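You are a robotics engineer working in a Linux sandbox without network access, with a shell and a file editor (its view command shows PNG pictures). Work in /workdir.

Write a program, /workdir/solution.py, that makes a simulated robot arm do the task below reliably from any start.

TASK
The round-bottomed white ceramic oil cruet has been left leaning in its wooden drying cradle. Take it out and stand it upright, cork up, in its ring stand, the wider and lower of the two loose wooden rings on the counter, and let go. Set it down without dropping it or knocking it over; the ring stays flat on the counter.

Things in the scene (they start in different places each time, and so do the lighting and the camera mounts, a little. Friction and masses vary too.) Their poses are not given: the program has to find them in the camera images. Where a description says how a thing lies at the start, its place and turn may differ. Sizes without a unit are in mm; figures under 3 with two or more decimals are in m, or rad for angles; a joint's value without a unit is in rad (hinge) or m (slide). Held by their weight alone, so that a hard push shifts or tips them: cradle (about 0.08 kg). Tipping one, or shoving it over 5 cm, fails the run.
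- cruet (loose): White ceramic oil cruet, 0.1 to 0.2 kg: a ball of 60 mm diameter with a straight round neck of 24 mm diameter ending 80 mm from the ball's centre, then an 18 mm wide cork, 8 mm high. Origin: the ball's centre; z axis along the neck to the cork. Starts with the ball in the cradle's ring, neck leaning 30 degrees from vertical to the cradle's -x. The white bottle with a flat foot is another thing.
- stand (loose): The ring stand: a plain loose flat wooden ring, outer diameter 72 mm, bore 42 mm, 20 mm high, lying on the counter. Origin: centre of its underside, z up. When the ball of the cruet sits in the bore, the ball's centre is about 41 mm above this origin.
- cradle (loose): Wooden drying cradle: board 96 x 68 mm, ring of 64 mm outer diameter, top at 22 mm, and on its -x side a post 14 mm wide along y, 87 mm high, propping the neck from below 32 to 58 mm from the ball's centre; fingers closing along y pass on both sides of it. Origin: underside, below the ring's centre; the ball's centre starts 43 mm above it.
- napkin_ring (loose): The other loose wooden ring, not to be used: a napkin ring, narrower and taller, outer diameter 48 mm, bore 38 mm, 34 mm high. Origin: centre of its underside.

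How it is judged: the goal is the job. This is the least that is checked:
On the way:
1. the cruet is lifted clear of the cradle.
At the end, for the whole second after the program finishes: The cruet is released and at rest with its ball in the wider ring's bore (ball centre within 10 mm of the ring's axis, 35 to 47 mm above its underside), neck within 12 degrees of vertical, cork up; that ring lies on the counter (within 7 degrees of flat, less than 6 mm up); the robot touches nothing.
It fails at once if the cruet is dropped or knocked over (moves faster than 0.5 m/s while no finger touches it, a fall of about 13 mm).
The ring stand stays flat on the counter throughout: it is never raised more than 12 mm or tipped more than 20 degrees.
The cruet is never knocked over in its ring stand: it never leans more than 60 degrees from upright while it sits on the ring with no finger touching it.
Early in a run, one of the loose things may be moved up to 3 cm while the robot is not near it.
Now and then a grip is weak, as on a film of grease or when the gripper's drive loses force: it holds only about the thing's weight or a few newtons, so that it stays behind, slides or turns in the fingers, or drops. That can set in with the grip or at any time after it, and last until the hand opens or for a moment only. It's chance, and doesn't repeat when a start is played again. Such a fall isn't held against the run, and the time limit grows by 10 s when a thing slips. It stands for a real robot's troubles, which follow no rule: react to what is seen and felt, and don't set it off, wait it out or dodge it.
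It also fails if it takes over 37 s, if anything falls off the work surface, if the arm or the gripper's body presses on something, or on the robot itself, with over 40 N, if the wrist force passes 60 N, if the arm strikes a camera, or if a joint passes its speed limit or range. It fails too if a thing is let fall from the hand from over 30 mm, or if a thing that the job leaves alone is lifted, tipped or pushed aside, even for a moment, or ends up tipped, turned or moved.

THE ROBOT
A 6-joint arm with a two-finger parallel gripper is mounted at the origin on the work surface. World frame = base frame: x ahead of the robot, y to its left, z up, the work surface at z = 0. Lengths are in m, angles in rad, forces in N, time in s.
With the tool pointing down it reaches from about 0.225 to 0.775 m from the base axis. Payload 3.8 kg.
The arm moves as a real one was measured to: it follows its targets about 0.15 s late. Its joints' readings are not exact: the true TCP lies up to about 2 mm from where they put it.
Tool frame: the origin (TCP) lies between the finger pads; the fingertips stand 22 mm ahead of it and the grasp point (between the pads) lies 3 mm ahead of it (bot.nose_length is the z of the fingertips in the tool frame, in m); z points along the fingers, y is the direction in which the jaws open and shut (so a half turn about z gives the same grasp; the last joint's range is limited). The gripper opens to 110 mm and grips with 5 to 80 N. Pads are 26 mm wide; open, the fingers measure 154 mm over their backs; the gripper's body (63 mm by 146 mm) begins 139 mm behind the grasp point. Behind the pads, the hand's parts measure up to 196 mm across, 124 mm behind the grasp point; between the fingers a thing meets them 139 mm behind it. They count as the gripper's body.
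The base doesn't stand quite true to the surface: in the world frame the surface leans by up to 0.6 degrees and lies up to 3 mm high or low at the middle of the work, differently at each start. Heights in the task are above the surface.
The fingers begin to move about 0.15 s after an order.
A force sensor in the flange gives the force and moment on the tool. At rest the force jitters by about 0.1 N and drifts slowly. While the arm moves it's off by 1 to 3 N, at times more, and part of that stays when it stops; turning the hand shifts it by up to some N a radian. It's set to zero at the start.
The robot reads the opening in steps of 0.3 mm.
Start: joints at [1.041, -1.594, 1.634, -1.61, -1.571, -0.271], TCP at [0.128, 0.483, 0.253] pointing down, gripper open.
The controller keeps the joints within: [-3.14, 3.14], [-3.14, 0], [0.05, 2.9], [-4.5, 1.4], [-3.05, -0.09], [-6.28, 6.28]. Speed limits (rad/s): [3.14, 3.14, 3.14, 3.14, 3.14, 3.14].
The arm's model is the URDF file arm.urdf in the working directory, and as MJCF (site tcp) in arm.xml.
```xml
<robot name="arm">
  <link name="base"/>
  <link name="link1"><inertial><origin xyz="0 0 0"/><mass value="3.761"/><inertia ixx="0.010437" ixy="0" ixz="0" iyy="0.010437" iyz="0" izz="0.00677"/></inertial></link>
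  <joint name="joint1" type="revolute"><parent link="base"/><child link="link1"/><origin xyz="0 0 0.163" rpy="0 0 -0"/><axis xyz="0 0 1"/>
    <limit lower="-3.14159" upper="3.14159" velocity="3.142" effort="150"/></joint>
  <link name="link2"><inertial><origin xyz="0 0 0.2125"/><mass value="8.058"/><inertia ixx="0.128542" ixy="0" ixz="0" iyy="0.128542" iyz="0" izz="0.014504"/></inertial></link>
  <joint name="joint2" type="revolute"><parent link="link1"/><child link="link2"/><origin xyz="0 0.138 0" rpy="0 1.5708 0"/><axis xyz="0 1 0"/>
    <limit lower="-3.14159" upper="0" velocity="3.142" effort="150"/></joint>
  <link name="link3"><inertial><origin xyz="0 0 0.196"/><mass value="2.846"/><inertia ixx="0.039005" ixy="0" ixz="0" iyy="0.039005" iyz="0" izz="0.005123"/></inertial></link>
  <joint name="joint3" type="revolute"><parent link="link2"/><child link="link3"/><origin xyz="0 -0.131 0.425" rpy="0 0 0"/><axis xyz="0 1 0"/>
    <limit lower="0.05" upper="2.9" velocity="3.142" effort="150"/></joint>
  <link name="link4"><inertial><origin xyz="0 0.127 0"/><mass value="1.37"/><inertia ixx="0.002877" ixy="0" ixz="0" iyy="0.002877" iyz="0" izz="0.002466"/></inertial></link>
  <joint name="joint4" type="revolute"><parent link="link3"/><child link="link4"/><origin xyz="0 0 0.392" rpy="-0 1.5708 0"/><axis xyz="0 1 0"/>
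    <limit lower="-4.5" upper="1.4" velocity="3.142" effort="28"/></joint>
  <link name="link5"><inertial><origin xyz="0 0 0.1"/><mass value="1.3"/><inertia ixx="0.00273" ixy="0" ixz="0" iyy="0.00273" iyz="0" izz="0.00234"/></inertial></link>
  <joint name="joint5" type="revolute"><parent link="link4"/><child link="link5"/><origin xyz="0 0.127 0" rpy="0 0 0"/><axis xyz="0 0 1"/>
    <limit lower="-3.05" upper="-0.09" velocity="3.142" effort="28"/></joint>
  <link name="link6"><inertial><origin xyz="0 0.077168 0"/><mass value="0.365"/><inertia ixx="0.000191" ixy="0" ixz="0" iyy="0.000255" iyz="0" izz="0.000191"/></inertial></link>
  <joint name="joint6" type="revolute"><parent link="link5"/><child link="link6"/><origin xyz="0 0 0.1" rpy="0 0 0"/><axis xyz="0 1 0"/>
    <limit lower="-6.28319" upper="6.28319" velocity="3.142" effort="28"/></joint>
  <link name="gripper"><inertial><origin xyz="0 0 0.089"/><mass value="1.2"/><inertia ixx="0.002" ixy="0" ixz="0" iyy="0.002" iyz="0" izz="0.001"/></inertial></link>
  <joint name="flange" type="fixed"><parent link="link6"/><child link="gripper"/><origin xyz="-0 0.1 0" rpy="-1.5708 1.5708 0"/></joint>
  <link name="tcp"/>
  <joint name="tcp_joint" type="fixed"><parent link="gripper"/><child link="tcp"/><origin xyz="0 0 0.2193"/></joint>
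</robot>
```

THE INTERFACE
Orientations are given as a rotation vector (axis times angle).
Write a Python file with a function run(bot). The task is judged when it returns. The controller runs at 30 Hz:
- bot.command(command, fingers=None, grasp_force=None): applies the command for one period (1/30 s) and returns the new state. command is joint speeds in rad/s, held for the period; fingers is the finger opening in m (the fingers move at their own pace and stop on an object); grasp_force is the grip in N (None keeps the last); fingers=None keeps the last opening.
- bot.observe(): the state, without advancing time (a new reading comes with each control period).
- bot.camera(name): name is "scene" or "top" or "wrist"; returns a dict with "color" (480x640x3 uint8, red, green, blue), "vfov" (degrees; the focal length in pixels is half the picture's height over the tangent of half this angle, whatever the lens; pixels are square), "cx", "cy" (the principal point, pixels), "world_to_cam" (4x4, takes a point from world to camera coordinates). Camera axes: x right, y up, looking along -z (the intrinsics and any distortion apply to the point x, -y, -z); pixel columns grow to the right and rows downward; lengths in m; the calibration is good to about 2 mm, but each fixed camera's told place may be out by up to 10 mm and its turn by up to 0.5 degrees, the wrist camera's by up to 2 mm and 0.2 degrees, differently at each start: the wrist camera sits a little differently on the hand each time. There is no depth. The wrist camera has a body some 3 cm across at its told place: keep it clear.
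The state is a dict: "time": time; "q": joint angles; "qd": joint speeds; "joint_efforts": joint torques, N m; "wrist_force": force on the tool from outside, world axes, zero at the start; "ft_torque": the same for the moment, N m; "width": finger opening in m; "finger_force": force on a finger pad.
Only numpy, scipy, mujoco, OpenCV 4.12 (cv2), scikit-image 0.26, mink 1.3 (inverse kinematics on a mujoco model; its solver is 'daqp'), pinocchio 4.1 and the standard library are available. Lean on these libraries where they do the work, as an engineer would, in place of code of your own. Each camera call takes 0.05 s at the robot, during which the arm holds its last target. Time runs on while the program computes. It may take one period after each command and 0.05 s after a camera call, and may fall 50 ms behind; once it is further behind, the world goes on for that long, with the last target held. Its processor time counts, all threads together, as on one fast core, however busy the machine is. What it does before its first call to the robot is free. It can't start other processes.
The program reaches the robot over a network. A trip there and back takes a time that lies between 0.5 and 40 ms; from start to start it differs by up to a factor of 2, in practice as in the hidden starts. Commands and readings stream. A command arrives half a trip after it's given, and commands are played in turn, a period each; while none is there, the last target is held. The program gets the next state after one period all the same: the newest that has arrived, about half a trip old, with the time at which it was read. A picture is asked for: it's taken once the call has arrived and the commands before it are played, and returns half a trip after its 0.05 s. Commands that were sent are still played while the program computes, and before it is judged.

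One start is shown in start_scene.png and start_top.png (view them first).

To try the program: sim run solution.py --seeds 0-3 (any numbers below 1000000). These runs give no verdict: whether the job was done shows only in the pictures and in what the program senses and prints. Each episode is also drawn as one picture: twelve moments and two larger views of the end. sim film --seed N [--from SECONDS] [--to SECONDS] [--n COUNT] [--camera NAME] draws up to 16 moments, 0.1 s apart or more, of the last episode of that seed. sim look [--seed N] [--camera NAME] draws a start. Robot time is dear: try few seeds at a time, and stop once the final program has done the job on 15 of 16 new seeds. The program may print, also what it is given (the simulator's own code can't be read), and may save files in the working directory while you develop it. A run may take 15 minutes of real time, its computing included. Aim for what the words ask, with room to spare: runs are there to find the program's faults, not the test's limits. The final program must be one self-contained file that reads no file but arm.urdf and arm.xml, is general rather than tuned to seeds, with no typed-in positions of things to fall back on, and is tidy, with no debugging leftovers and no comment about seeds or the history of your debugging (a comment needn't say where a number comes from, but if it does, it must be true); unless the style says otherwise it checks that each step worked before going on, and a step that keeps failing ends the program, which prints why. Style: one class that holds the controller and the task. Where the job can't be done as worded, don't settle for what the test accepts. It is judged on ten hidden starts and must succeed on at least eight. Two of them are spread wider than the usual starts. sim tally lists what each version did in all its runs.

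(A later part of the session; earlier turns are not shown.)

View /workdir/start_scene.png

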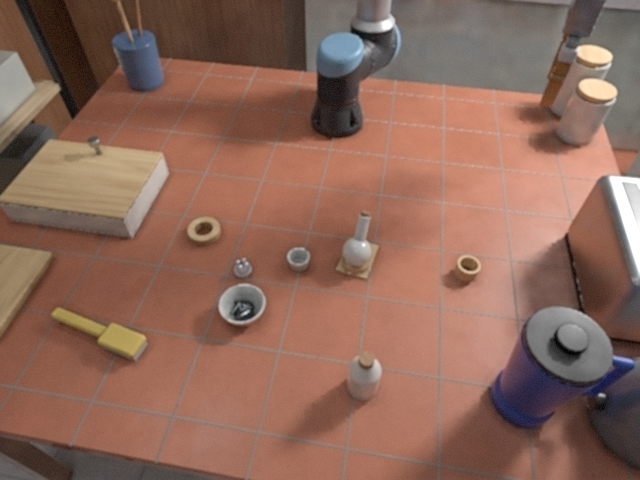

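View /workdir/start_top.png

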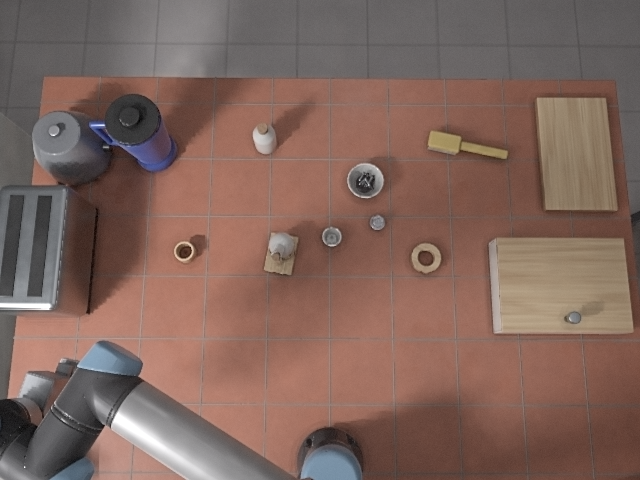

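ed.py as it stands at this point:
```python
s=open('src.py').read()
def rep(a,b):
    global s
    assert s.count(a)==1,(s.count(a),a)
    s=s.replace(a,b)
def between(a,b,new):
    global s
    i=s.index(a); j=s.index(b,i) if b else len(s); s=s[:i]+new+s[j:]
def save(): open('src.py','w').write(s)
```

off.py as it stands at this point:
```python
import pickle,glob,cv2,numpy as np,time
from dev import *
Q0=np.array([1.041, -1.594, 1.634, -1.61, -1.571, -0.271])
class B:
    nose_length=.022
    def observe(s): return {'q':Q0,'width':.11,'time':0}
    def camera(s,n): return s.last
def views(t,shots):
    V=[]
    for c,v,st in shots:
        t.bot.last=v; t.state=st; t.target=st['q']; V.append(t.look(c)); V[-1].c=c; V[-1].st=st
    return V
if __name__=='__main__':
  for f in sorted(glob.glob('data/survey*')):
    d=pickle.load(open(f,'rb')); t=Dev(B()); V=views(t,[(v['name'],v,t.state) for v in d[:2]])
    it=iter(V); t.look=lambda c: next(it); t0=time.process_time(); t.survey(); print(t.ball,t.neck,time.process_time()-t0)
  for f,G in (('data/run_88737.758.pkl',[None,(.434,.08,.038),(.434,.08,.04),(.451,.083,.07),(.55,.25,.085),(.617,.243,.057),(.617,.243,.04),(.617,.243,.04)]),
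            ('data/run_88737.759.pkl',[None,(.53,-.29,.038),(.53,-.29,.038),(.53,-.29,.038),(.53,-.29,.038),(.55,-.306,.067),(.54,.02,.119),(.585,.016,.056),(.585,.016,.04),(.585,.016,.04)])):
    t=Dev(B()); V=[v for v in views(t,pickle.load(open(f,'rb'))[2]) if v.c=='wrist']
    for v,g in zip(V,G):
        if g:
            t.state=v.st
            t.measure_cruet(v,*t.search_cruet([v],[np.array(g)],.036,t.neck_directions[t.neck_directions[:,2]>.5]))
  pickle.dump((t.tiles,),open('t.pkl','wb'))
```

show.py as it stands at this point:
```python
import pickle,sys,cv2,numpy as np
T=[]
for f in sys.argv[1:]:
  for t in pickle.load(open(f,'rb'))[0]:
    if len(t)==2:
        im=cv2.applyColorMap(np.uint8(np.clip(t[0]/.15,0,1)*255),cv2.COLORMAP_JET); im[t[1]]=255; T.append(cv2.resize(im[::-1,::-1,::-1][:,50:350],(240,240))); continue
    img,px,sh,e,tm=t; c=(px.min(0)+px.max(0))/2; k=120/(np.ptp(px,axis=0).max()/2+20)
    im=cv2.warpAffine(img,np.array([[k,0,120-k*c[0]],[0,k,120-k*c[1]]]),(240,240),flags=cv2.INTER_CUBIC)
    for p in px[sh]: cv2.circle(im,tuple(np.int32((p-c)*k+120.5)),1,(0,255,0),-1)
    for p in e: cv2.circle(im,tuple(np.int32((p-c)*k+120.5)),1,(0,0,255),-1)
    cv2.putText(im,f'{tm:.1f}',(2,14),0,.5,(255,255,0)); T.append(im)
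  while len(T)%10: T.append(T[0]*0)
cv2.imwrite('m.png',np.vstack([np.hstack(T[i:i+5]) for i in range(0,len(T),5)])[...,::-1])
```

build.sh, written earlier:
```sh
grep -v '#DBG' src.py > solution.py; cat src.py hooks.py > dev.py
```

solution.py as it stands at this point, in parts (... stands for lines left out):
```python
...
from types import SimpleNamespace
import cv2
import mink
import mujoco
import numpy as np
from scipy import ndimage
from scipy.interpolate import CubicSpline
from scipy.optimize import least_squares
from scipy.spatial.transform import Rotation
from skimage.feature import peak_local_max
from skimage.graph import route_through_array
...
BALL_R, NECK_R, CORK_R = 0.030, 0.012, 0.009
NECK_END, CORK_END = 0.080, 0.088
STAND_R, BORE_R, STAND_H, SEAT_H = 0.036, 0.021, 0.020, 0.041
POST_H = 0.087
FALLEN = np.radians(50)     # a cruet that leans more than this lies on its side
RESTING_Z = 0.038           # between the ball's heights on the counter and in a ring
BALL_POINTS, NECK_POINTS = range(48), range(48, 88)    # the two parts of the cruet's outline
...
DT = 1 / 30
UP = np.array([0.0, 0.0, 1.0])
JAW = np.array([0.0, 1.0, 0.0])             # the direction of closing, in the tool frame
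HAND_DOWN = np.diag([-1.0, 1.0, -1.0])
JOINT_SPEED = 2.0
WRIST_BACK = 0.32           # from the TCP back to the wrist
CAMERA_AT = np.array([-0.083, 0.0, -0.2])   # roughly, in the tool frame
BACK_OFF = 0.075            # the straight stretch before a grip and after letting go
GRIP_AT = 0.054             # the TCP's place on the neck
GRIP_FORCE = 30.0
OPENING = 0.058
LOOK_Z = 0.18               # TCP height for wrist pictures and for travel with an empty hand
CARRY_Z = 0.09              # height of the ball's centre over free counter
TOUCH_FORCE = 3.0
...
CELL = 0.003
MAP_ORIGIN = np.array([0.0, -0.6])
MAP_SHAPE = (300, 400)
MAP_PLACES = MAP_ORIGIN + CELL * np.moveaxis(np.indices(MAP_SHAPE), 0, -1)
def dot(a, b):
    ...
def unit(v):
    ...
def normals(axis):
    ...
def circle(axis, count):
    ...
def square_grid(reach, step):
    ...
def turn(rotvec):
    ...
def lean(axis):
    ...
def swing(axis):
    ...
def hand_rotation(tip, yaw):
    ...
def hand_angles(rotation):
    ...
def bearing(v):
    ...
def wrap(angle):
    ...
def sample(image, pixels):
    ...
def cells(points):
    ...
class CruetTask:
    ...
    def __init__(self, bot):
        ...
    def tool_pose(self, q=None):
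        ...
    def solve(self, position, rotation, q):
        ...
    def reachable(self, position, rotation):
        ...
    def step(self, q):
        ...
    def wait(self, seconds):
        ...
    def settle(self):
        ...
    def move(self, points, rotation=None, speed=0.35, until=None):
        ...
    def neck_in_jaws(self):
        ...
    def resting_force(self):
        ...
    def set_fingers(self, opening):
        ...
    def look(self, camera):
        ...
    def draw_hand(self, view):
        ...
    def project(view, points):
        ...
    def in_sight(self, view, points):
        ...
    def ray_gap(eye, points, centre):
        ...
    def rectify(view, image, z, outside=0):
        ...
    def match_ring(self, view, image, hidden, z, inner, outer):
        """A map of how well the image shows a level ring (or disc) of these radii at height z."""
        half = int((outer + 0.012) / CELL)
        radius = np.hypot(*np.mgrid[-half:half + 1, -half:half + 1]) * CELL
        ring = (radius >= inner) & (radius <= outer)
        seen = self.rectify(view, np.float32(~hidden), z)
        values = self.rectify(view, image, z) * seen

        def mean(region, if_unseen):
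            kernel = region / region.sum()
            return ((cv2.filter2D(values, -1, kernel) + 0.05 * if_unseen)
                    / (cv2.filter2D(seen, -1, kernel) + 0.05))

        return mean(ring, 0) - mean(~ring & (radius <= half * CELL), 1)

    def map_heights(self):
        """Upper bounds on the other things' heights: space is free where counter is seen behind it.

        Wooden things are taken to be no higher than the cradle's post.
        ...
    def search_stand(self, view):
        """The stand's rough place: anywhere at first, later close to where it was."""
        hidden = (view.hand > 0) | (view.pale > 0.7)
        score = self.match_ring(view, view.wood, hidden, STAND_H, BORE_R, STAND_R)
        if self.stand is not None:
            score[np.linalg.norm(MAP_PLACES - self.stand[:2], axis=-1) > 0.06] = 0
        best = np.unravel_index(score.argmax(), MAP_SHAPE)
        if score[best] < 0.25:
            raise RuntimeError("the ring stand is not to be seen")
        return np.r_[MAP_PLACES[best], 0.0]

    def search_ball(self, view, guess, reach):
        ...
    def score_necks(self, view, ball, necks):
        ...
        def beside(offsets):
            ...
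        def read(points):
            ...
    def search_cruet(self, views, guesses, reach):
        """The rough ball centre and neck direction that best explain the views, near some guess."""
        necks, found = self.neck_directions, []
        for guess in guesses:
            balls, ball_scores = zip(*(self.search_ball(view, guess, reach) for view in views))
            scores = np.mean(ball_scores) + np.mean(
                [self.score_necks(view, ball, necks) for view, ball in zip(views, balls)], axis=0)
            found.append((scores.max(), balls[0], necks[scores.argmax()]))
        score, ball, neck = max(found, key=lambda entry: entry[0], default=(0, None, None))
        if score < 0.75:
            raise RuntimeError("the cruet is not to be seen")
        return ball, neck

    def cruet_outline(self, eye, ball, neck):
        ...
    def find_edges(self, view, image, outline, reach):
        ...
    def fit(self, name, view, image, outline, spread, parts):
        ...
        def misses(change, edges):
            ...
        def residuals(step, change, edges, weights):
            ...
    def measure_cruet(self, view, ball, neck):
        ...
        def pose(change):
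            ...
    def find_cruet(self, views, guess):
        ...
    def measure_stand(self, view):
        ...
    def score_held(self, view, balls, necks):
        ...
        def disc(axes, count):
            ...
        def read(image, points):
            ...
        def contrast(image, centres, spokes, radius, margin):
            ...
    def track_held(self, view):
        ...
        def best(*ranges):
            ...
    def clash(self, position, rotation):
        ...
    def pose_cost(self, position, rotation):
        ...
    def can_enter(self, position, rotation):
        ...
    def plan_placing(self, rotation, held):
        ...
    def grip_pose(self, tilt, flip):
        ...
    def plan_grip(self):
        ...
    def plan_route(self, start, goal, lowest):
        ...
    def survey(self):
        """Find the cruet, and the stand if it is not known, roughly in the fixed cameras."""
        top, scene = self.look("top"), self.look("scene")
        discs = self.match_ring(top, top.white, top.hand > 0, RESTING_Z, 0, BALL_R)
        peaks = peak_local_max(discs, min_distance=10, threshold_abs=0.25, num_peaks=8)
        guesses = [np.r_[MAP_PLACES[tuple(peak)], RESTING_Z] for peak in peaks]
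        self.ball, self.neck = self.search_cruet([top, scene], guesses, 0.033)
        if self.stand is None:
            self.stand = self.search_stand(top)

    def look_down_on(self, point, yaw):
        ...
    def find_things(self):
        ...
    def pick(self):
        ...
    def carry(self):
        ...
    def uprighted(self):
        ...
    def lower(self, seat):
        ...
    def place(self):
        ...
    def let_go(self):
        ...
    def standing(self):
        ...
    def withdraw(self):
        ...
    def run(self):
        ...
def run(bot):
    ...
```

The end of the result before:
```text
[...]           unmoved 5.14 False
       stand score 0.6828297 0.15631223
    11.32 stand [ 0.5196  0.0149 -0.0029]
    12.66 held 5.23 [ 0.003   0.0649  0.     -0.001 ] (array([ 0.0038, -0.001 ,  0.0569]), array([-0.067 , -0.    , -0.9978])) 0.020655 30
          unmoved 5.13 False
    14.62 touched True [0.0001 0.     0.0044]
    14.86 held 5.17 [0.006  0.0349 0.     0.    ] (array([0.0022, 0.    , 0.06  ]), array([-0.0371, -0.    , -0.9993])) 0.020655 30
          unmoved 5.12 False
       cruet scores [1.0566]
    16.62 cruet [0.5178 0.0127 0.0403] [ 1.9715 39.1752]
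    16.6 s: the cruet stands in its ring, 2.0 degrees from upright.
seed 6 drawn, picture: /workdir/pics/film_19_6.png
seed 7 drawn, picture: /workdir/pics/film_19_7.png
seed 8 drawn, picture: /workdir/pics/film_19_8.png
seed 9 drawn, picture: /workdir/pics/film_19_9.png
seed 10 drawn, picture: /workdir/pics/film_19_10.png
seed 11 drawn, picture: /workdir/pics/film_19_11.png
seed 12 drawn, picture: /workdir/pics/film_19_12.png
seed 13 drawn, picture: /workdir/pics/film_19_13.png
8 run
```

```bash
cd /workdir; python - <<'E'
from ed import *
rep('''        return mean(ring, 0) - mean(~ring & (radius <= half * CELL), 1)''','''        around = mean((radius > outer + CELL) & (radius <= half * CELL), 1)
        hole = mean(radius < inner - CELL, 0) if inner else 0
        return mean(ring, 0) - np.maximum(around, hole)''')
save()
E
sh build.sh; cat > ends.py <<'E'
import sys,re,cv2,numpy as np
T=[]
for n,p in re.findall(r'seed (\d+) drawn, picture: (\S+)',open('out.txt').read()):
    im=cv2.imread(p); a=np.hstack([cv2.resize(im[470:650,930:1170],(320,240)),im[760:1000,220:380]]); cv2.putText(a,n,(4,20),0,.7,(0,255,255),2); T.append(a)
while len(T)%4: T.append(T[0]*0)
cv2.imwrite('e.png',np.vstack([np.hstack(T[i:i+4]) for i in range(0,len(T),4)]))
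E
python ends.py; cat > off3.py <<'E'
from off import *
for f in sorted(glob.glob('data/run_*')+glob.glob('old/run_*')):
    _,L,S=pickle.load(open(f,'rb')); L=np.array(L); h=L[L[:,-1]>0]; print(f,'ff',h[:,2].min().round(1),'w',h[:,1].min(),h[:,1].max(),end='')
    t=Dev(B()); t.search_stand(views(t,S[:1])[0])
E
python off3.py; sim tally
```

View /workdir/e.png

```text
data/run_16476.251.pkl ff 30.0 w 0.02142 0.02142   stand score 0.45679253 0.2537172
data/run_16476.252.pkl ff 30.0 w 0.02142 0.02142   stand score 0.5018858 0.22236496
data/run_16476.324.pkl ff 30.0 w 0.02142 0.02142   stand score 0.43614614 0.21600041
data/run_16476.406.pkl ff 30.0 w 0.02142 0.02142   stand score 0.43558773 0.2946708
data/run_16499.829.pkl ff 30.0 w 0.02142 0.02142   stand score 0.53521967 0.28844085
data/run_16501.762.pkl ff 3.4 w 0.020655 0.023205000000000003   stand score 0.48800433 0.15075451
data/run_16501.796.pkl ff 30.0 w 0.02142 0.02142   stand score 0.48492107 0.22781813
data/run_16506.900.pkl ff 3.8 w 0.020655 0.02295   stand score 0.5662627 0.28467566
old/run_16173.708.pkl ff 35.0 w 0.02142 0.02142   stand score 0.48403767 0.16281849
old/run_16173.759.pkl ff 35.0 w 0.02142 0.02142   stand score 0.44936243 0.2380591
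old/run_16173.814.pkl ff 35.0 w 0.02142 0.02142   stand score 0.4358407 0.2499559
old/run_16173.836.pkl ff 35.0 w 0.02142 0.02142   stand score 0.53937054 0.29069564
old/run_88737.758.pkl ff 35.0 w 0.02142 0.02142   stand score 0.51514846 0.24548954
old/run_88737.759.pkl ff 34.9 w 0.02142 0.02142   stand score 0.53937054 0.29069564
version 1, grab.py: 1 runs, on seeds 1; peak wrist force 0 N, highest fall 0 mm, largest shift of a thing to be left alone 0 mm
version 2, grab.py: 4 runs, on seeds 1-4; peak wrist force 2 N, highest fall 0 mm, largest shift of a thing to be left alone 0 mm
version 3, dev.py: 2 runs, on seeds 1-2; peak wrist force 21 N, highest fall 0 mm, largest shift of a thing to be left alone 0 mm
version 4, dev.py: 4 runs, on seeds 2-5; peak wrist force 10 N, highest fall 0 mm, largest shift of a thing to be left alone 0 mm
version 5, dev.py: 8 runs, on seeds 6-13; peak wrist force 14 N, highest fall 0 mm, largest shift of a thing to be left alone 0 mm
The program as it stands hasn't run.
```

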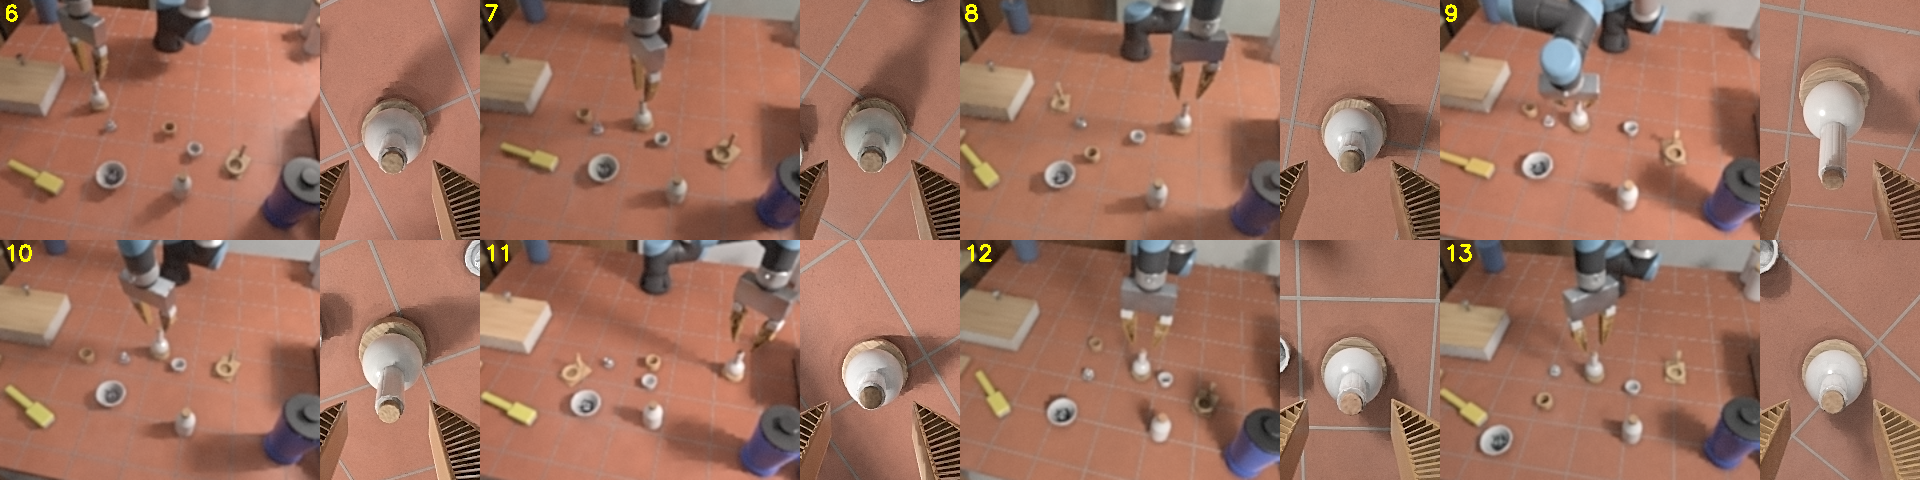

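```bash
cd /workdir; python -c "
import pickle,numpy as np
np.set_printoptions(precision=4,suppress=True,linewidth=200)
for f in ('16501.762','16506.900','16501.796'):
    L=np.array(pickle.load(open(f'data/run_{f}.pkl','rb'))[1]); print(f)
    k=np.flatnonzero((np.abs(np.diff(L[:,2]))>.5)|(np.diff(L[:,-1])!=0))+1
    print(L[k][:,[0,1,2,3,4,5,-1]])
"
cat > off4.py <<'E'
from off import *
for f in sorted(glob.glob('data/run_*')):
    _,L,S=pickle.load(open(f,'rb')); t=Dev(B()); v=views(t,S[:1])[0]
    sc=t.match_ring(v,v.wood,v.pale>.7,STAND_H,BORE_R,STAND_R)
    print([(MAP_PLACES[tuple(p)].round(2).tolist(),round(float(sc[tuple(p)]),2)) for p in peak_local_max(sc,min_distance=8,num_peaks=4)])
E
python off4.py
```

```text
16501.762
[[ 7.0167  0.0214 29.7656 -2.7537  5.7488 -1.0854  0.    ]
 [ 7.15    0.0214 29.997  -4.0909  5.614  -0.0457  1.    ]
 [ 7.2167  0.0212 22.213  -3.9223  5.1309 -0.8153  1.    ]
 [ 7.25    0.0224  6.68   -3.7548  5.4191 -0.7173  1.    ]
 [ 7.2833  0.023   4.0601 -3.45    5.2678 -1.4848  1.    ]
 [ 7.3167  0.023   3.5388 -3.791   4.6425 -1.6911  1.    ]
 [ 7.45    0.0209 34.0915 -3.5851  4.6943 -2.4461  1.    ]
 [ 7.4833  0.0207 30.0004 -3.8774  4.1395 -3.3851  1.    ]
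 [17.1417  0.0207 29.9998 -1.6214  2.8617 -0.421   0.    ]
 [17.3083  0.0255  0.     -1.8047  2.5366  0.0118  0.    ]]
16506.900
[[ 7.125   0.0214 29.9807  0.925   1.1046  0.4266  0.    ]
 [ 7.2583  0.0214 29.9786  0.6518  2.474   0.9951  1.    ]
 [ 7.325   0.0214 16.4508  0.9994  2.6153  0.0161  1.    ]
 [ 7.3583  0.0227  5.8399  0.6555  2.5859 -0.1775  1.    ]
 [ 7.3917  0.023   4.2998  0.6043  2.7866 -0.5961  1.    ]
 [ 7.5583  0.0207 30.1159  0.0456  2.004  -2.0881  1.    ]
 [14.9583  0.0207 30.0008  1.881   2.2922  1.489   0.    ]
 [15.0917  0.0212 16.7923  1.6616  1.9788  1.5861  0.    ]
 [15.125   0.0275  0.      1.4921  1.8939 -0.2223  0.    ]]
16501.796
[[ 7.05    0.0214 29.9823  2.3304  4.1824  0.2588  0.    ]
 [ 7.1833  0.0214 29.973   0.584   1.7822  1.5014  1.    ]
 [14.7917  0.0214 29.9891  0.888   1.1571  0.2302  0.    ]
 [14.925   0.0219 10.3899  0.3426  0.9914  1.2737  0.    ]
 [14.9583  0.0283  0.      0.1998  1.9469  0.2859  0.    ]]
[([0.4, -0.21], 0.46), ([0.59, 0.32], 0.25), ([0.75, 0.17], 0.11), ([0.76, 0.12], 0.09)]
[([0.5, 0.02], 0.5), ([0.58, 0.29], 0.22), ([0.33, -0.58], 0.14), ([0.52, 0.27], 0.09)]
[([0.42, 0.22], 0.44), ([0.39, -0.25], 0.22), ([0.75, 0.19], 0.1), ([0.77, 0.15], 0.09)]
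[([0.49, -0.05], 0.44), ([0.58, 0.29], 0.29), ([0.33, -0.57], 0.12), ([0.79, 0.2], 0.11)]
[([0.45, 0.04], 0.54), ([0.48, 0.27], 0.29), ([0.32, -0.57], 0.16), ([0.76, 0.18], 0.11)]
[([0.44, 0.32], 0.49), ([0.55, -0.19], 0.15), ([0.31, -0.58], 0.12), ([0.7, 0.15], 0.11)]
[([0.51, 0.08], 0.48), ([0.58, 0.32], 0.23), ([0.32, -0.57], 0.14), ([0.53, 0.29], 0.08)]
[([0.54, 0.05], 0.57), ([0.46, 0.31], 0.28), ([0.33, -0.58], 0.14), ([0.78, 0.16], 0.1)]
```

```bash
cd /workdir; python - <<'E'
from ed import *
rep('''        if self.stand is not None:
            score[''','''        if self.stand is None:
            score[np.linalg.norm(MAP_PLACES - self.ball[:2], axis=-1) < 0.05] = 0
        else:
            score[''')
rep("anywhere at first, later close","at first anywhere but the cradle, later close")
rep("if score < 0.75:","if score < 0.7:")
save()
E
cat >> build.sh <<'E'
python - <<'P'
s=open('dev.py').read()
def mk(name,cond,n):
    open(name,'w').write(s.replace('#EXTRA',f'''    left={n}; on=False; p0=None
    def step(s,q):
        keep=s.opening
        if s.held is not None:
            p,r=s.tool_pose(); p=p+r@s.held[0]
            if s.p0 is None: s.p0=p
            s.on=s.on or ({cond})
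        if s.on and s.left>0: s.left-=1; s.opening=max(keep,0.0245)
        super().step(q); s.opening=keep
'''))
mk('t_lift.py','p[2]-s.p0[2]>.002',22)
mk('t_drop.py','np.linalg.norm((p-s.p0)[:2])>.11',12)
mk('t_slide.py','np.linalg.norm((p-s.p0)[:2])>.11',3)
P
E
sh build.sh; mv data/run_* old/; sim run t_drop.py --seeds 14-15 > out.txt;  sim run t_lift.py --seeds 16 >> out.txt; sim run t_slide.py --seeds 17 >> out.txt; grep -v "fit \|stand score" out.txt | cut -c1-170
```

```text
seed 14: stopped at 47.00 s: out of time (47.0 s, 0.71 s of it while the program computed)
  peaks (forces smoothed over 0.04 s; joint_speed as a share of its limit): {'wrist_N': 7.93, 'joint_speed': 0.61}
  printed:
    data/run_16877.523.pkl
       cruet scores [1.2949 0.6917 0.5918]
    1.98 stand [ 0.5916  0.2277 -0.0037]
       cruet scores [1.4122]
    3.40 cruet [ 0.5669 -0.0481  0.0421] [  31.0353 -153.5565]
       grip 0.2521459587267314 [15.5176  0.    ]
    4.93 cruet [ 0.5669 -0.0495  0.0425] [  30.3158 -153.7588]
    8.10 held 5.20 [0.002  0.0349 0.     0.    ] (array([-0.0124,  0.    ,  0.0546]), array([ 0.2215, -0.    , -0.9752])) 0.02142 30
          unmoved 5.18 False
       route 0.306 [0.09 0.09] 0.09000000357627869
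    10.1 s: the cruet slipped out of the fingers
       cruet scores [1.5568 0.6677 0.5916]
       cruet scores [1.5901]
    15.72 cruet [0.6516 0.1347 0.0293] [ 85.1204 101.7255]
       grip 3.4899803329906303 [ 35. 180.]
    17.65 cruet [0.6549 0.133  0.0318] [ 89.5397 102.2073]
    20.77 held 4.11 [-0.005  -0.1546  0.0014  0.001 ] (array([0.036 , 0.001 , 0.0332]), array([-0.7155,  0.    , -0.6987])) 0.02142 30
          unmoved 3.09 True
    23.40 touched True [ 0.0007 -0.0035 -0.0063]
    24.8 s: the cruet slid in the fingers as it was lifted
       cruet scores [1.5699 0.6597 0.5899]
       cruet scores [1.607]
    30.86 cruet [0.6534 0.1307 0.0303] [ 87.093  102.2708]
       grip 3.4238400250289853 [35.  0.]
    33.15 cruet [0.6568 0.1332 0.0297] [ 89.3966 102.3421]
    36.24 held 5.28 [ 0.003   0.3791 -0.0041  0.001 ] (array([-0.0342,  0.001 ,  0.0458]), array([ 0.5399, -0.    , -0.8417])) 0.020655 30
          unmoved 4.07 True
    38.74 touched True [ 0.0008 -0.004  -0.0051]
    40.1 s: the cruet slid in the fingers as it was lifted
       cruet scores [1.5965 0.6494 0.5905]
       cruet scores [1.6264]
    46.47 cruet [0.6507 0.1404 0.0299] [ 88.9249 102.0477]
       grip 3.839939159850087 [ 35. 180.]
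seed 15: stopped at 37.00 s: out of time (37.0 s, 0.48 s of it while the program computed)
  peaks (forces smoothed over 0.04 s; joint_speed as a share of its limit): {'wrist_N': 7.34, 'joint_speed': 0.6}
  printed:
    data/run_16877.501.pkl
       cruet scores [1.2663 0.6359 0.5987]
    1.83 stand [ 0.5229  0.2361 -0.0039]
       cruet scores [1.3751]
    3.49 cruet [ 0.4351 -0.1864  0.0392] [ 30.5666 141.2217]
       grip 0.4737695452750918 [0. 0.]
    4.78 cruet [ 0.4361 -0.1867  0.0392] [ 30.9031 141.3312]
    7.97 held 5.09 [0.003  0.0398 0.0012 0.002 ] (array([-0.0262,  0.002 ,  0.0506]), array([ 0.479 , -0.    , -0.8778])) 0.02142 30
          unmoved 5.14 False
       route 0.47100000000000003 [0.09 0.09] 0.09000000357627869
    10.2 s: the cruet slipped out of the fingers
       cruet scores [1.4848 0.638  0.5994]
       cruet scores [1.4997]
    15.40 cruet [0.3469 0.0372 0.0285] [ 99.7512 122.857 ]
       grip 1.9540382403791694 [50.  0.]
    18.07 cruet [0.3531 0.0379 0.0267] [102.4096 123.1614]
    21.33 held 4.69 [0.0031 0.0649 0.0011 0.002 ] (array([-0.0364,  0.002 ,  0.0434]), array([ 0.7512,  0.    , -0.6601])) 0.02142 30
          unmoved 4.65 False
       route 0.321 [0.15 0.15] 0.15000000596046448
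    25.63 held 3.37 [-0.0059  0.5386 -0.0026  0.    ] (array([-0.0149, -0.    ,  0.0482]), array([ 0.3673,  0.    , -0.9301])) 0.02142 30
          unmoved 3.18 False
    25.63 stand [ 0.5498  0.2485 -0.0024]
    27.23 held 3.25 [0.0016 0.03   0.     0.002 ] (array([-0.0372,  0.002 ,  0.0401]), array([ 0.7737,  0.    , -0.6335])) 0.02142 30
          unmoved 3.42 False
    29.37 touched True [-0.      0.0001  0.0019]
    29.67 held 3.36 [0.0021 0.1595 0.0015 0.002 ] (array([-0.0317,  0.002 ,  0.0466]), array([ 0.6854,  0.    , -0.7281])) 0.02142 30
          unmoved 3.31 False
       cruet scores [0.6041]
    31.5 s: the cruet is not to be seen
       cruet scores [0.968  0.6133 0.6002]
seed 14 drawn, picture: /workdir/pics/film_21_14.png
seed 15 drawn, picture: /workdir/pics/film_21_15.png
2 run
seed 16: ran (32.43 s, 0.31 s of it while the program computed)
  peaks (forces smoothed over 0.04 s; joint_speed as a share of its limit): {'wrist_N': 7.34, 'joint_speed': 0.53}
  printed:
    data/run_16929.087.pkl
       cruet scores [1.2684 0.5742 0.565 ]
    1.95 stand [ 0.4147  0.0667 -0.0017]
       cruet scores [1.3882]
    3.40 cruet [0.3443 0.3687 0.0425] [  31.1886 -178.4301]
       grip 0.2452988617155923 [31.1886  0.    ]
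    5.12 cruet [0.3444 0.3711 0.0438] [  31.4356 -178.3793]
    8.28 held 3.40 [ 0.057   0.3191  0.0041 -0.002 ] (array([ 0.0383, -0.002 ,  0.1043]), array([-0.3096,  0.    , -0.9509])) 0.01785 29
          unmoved 2.49 True
    12.14 touched False [-0.    -0.    -0.014]
    13.5 s: the cruet slid in the fingers as it was lifted
       cruet scores [1.282  0.5711 0.5525]
       cruet scores [1.4039]
    17.62 cruet [0.3209 0.3664 0.0429] [  29.7962 -170.4504]
       grip 0.21008131829432244 [29.7962  0.    ]
    19.22 cruet [0.321  0.3684 0.0434] [  30.693  -170.0018]
    22.42 held 4.82 [0.0095 0.0199 0.     0.001 ] (array([0.0003, 0.001 , 0.0635]), array([-0.0043, -0.    , -1.    ])) 0.02142 30
          unmoved 4.79 False
       route 0.339 [0.127 0.09 ] 0.12700000405311584
    25.68 held 5.03 [ 0.0055  0.0199 -0.0011  0.002 ] (array([-0.0009,  0.002 ,  0.0595]), array([-0.0043, -0.    , -1.    ])) 0.02142 30
          unmoved 4.98 False
    25.68 stand [ 0.4148  0.0669 -0.0007]
    27.02 held 5.05 [ 0.004   0.0349 -0.0011  0.002 ] (array([0.   , 0.002, 0.058]), array([-0.0193, -0.    , -0.9998])) 0.02142 30
          unmoved 5.06 False
    28.98 touched True [ 0.0002 -0.0002  0.0045]
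    29.25 held 5.19 [ 0.0025  0.0349 -0.0022  0.002 ] (array([-0.0011,  0.002 ,  0.0565]), array([-0.0193, -0.    , -0.9998])) 0.02142 30
          unmoved 5.14 False
       cruet scores [1.0838]
    31.01 cruet [0.4144 0.0671 0.0441] [0.9902 8.0672]
    31.0 s: the cruet stands in its ring, 1.0 degrees from upright.
seed 16 drawn, picture: /workdir/pics/film_22_16.png
1 run
seed 17: ran (19.85 s, 0.21 s of it while the program computed)
  peaks (forces smoothed over 0.04 s; joint_speed as a share of its limit): {'wrist_N': 7.68, 'joint_speed': 0.44}
  printed:
    data/run_16964.995.pkl
       cruet scores [1.1826 0.6802 0.6205]
    1.95 stand [ 0.5918  0.2037 -0.0016]
       cruet scores [1.3921]
    3.86 cruet [ 0.4347 -0.3128  0.0392] [ 31.2761 146.6332]
       grip 0.09598417847125651 [31.2761  0.    ]
    5.35 cruet [ 0.4341 -0.3129  0.0413] [ 30.4934 145.8786]
    8.55 held 5.44 [0.0045 0.     0.     0.    ] (array([ 0.0008, -0.    ,  0.0585]), array([-0.0137,  0.    , -0.9999])) 0.02142 30
          unmoved 5.42 False
       route 0.684 [0.09 0.09] 0.09000000357627869
    13.35 held 4.37 [0.007  0.1396 0.     0.001 ] (array([0.0093, 0.001 , 0.0603]), array([-0.1527,  0.    , -0.9883])) 0.02142 30
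          unmoved 3.35 True
    13.35 stand [ 0.5936  0.187  -0.002 ]
    14.82 held 4.86 [ 0.0025 -0.015   0.     -0.002 ] (array([ 0.0088, -0.001 ,  0.0629]), array([-0.1378,  0.    , -0.9905])) 0.02142 30
          unmoved 4.75 False
    16.48 touched True [-0.0001  0.0001  0.0089]
    16.68 held 4.94 [ 0.004 -0.015  0.001  0.   ] (array([0.01  , 0.001 , 0.0642]), array([-0.1378,  0.    , -0.9905])) 0.02142 30
          unmoved 4.87 False
       cruet scores [1.0572]
    18.43 cruet [0.5934 0.1865 0.046 ] [  2.3525 140.5481]
    18.4 s: the cruet stands in its ring, 2.4 degrees from upright.
seed 17 drawn, picture: /workdir/pics/film_23_17.png
1 run
```

View /workdir/pics/film_21_14.png

View /workdir/pics/film_21_15.png

```bash
cd /workdir; sed -i 's/len(T)%10/len(T)%8/; s/T\[i:i+5\]/T[i:i+8]/; s/len(T),5)/len(T),8)/' show.py; python show.py data/run_*; sim film --seed 16 --from 7 --to 13.5 --n 12 --camera wrist; python -c "
from off import *
t=Dev(B());V=[v for v in views(t,pickle.load(open('data/run_16877.501.pkl','rb'))[2]) if 31<v.st['time']<32]
cv2.imwrite('h.png',np.vstack([np.hstack([v.img[...,::-1],cv2.cvtColor(np.uint8(v.white*255),8)]) for v in V]))"
```

View /workdir/m.png

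View /workdir/h.png

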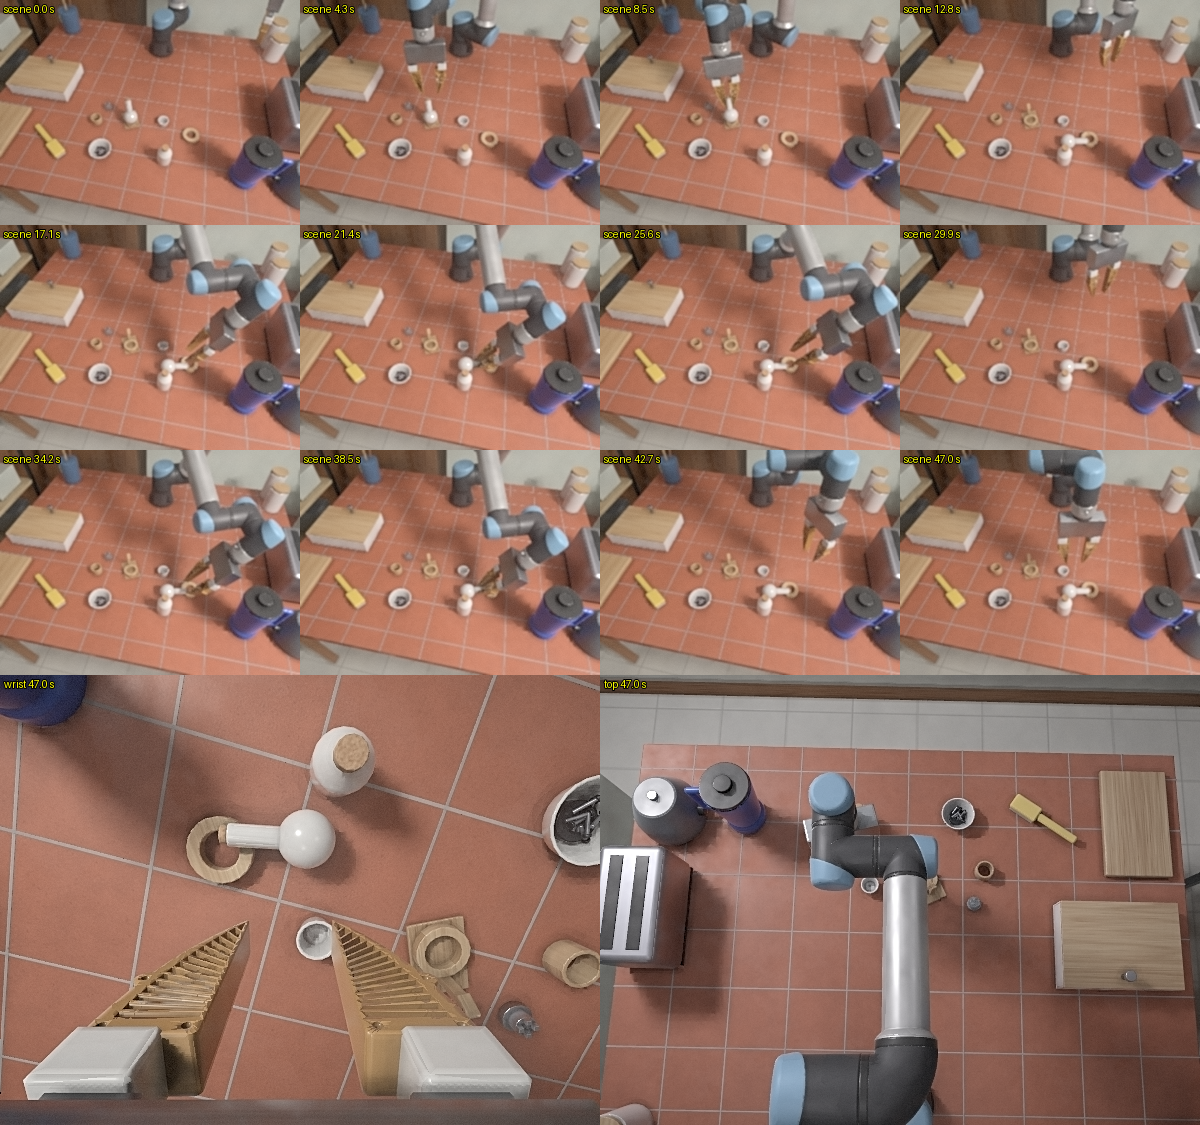

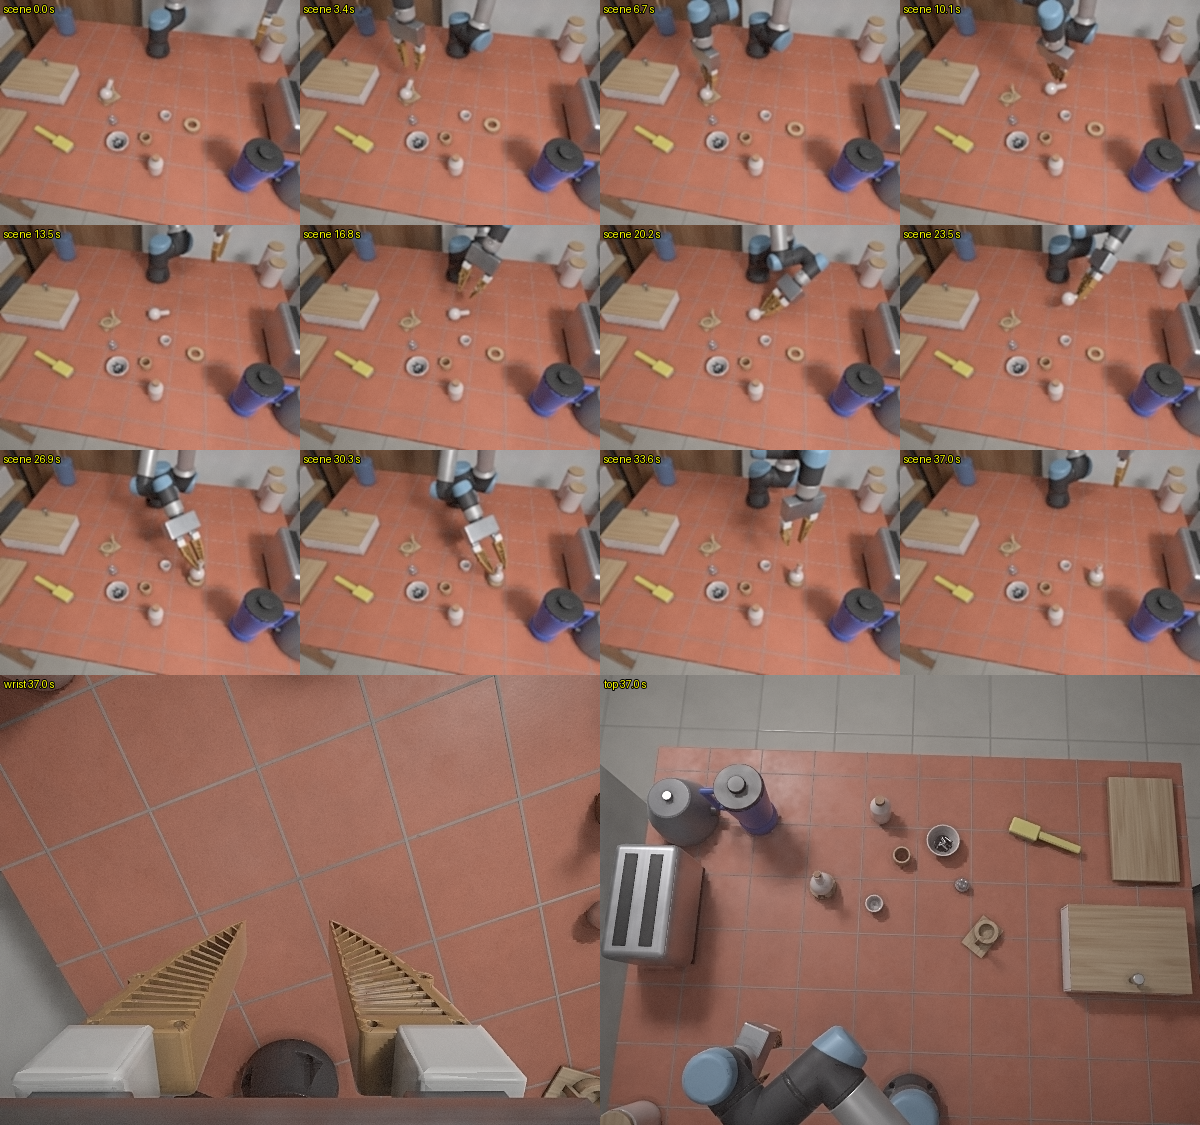

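```text
picture: /workdir/pics/part_0_16.png
```

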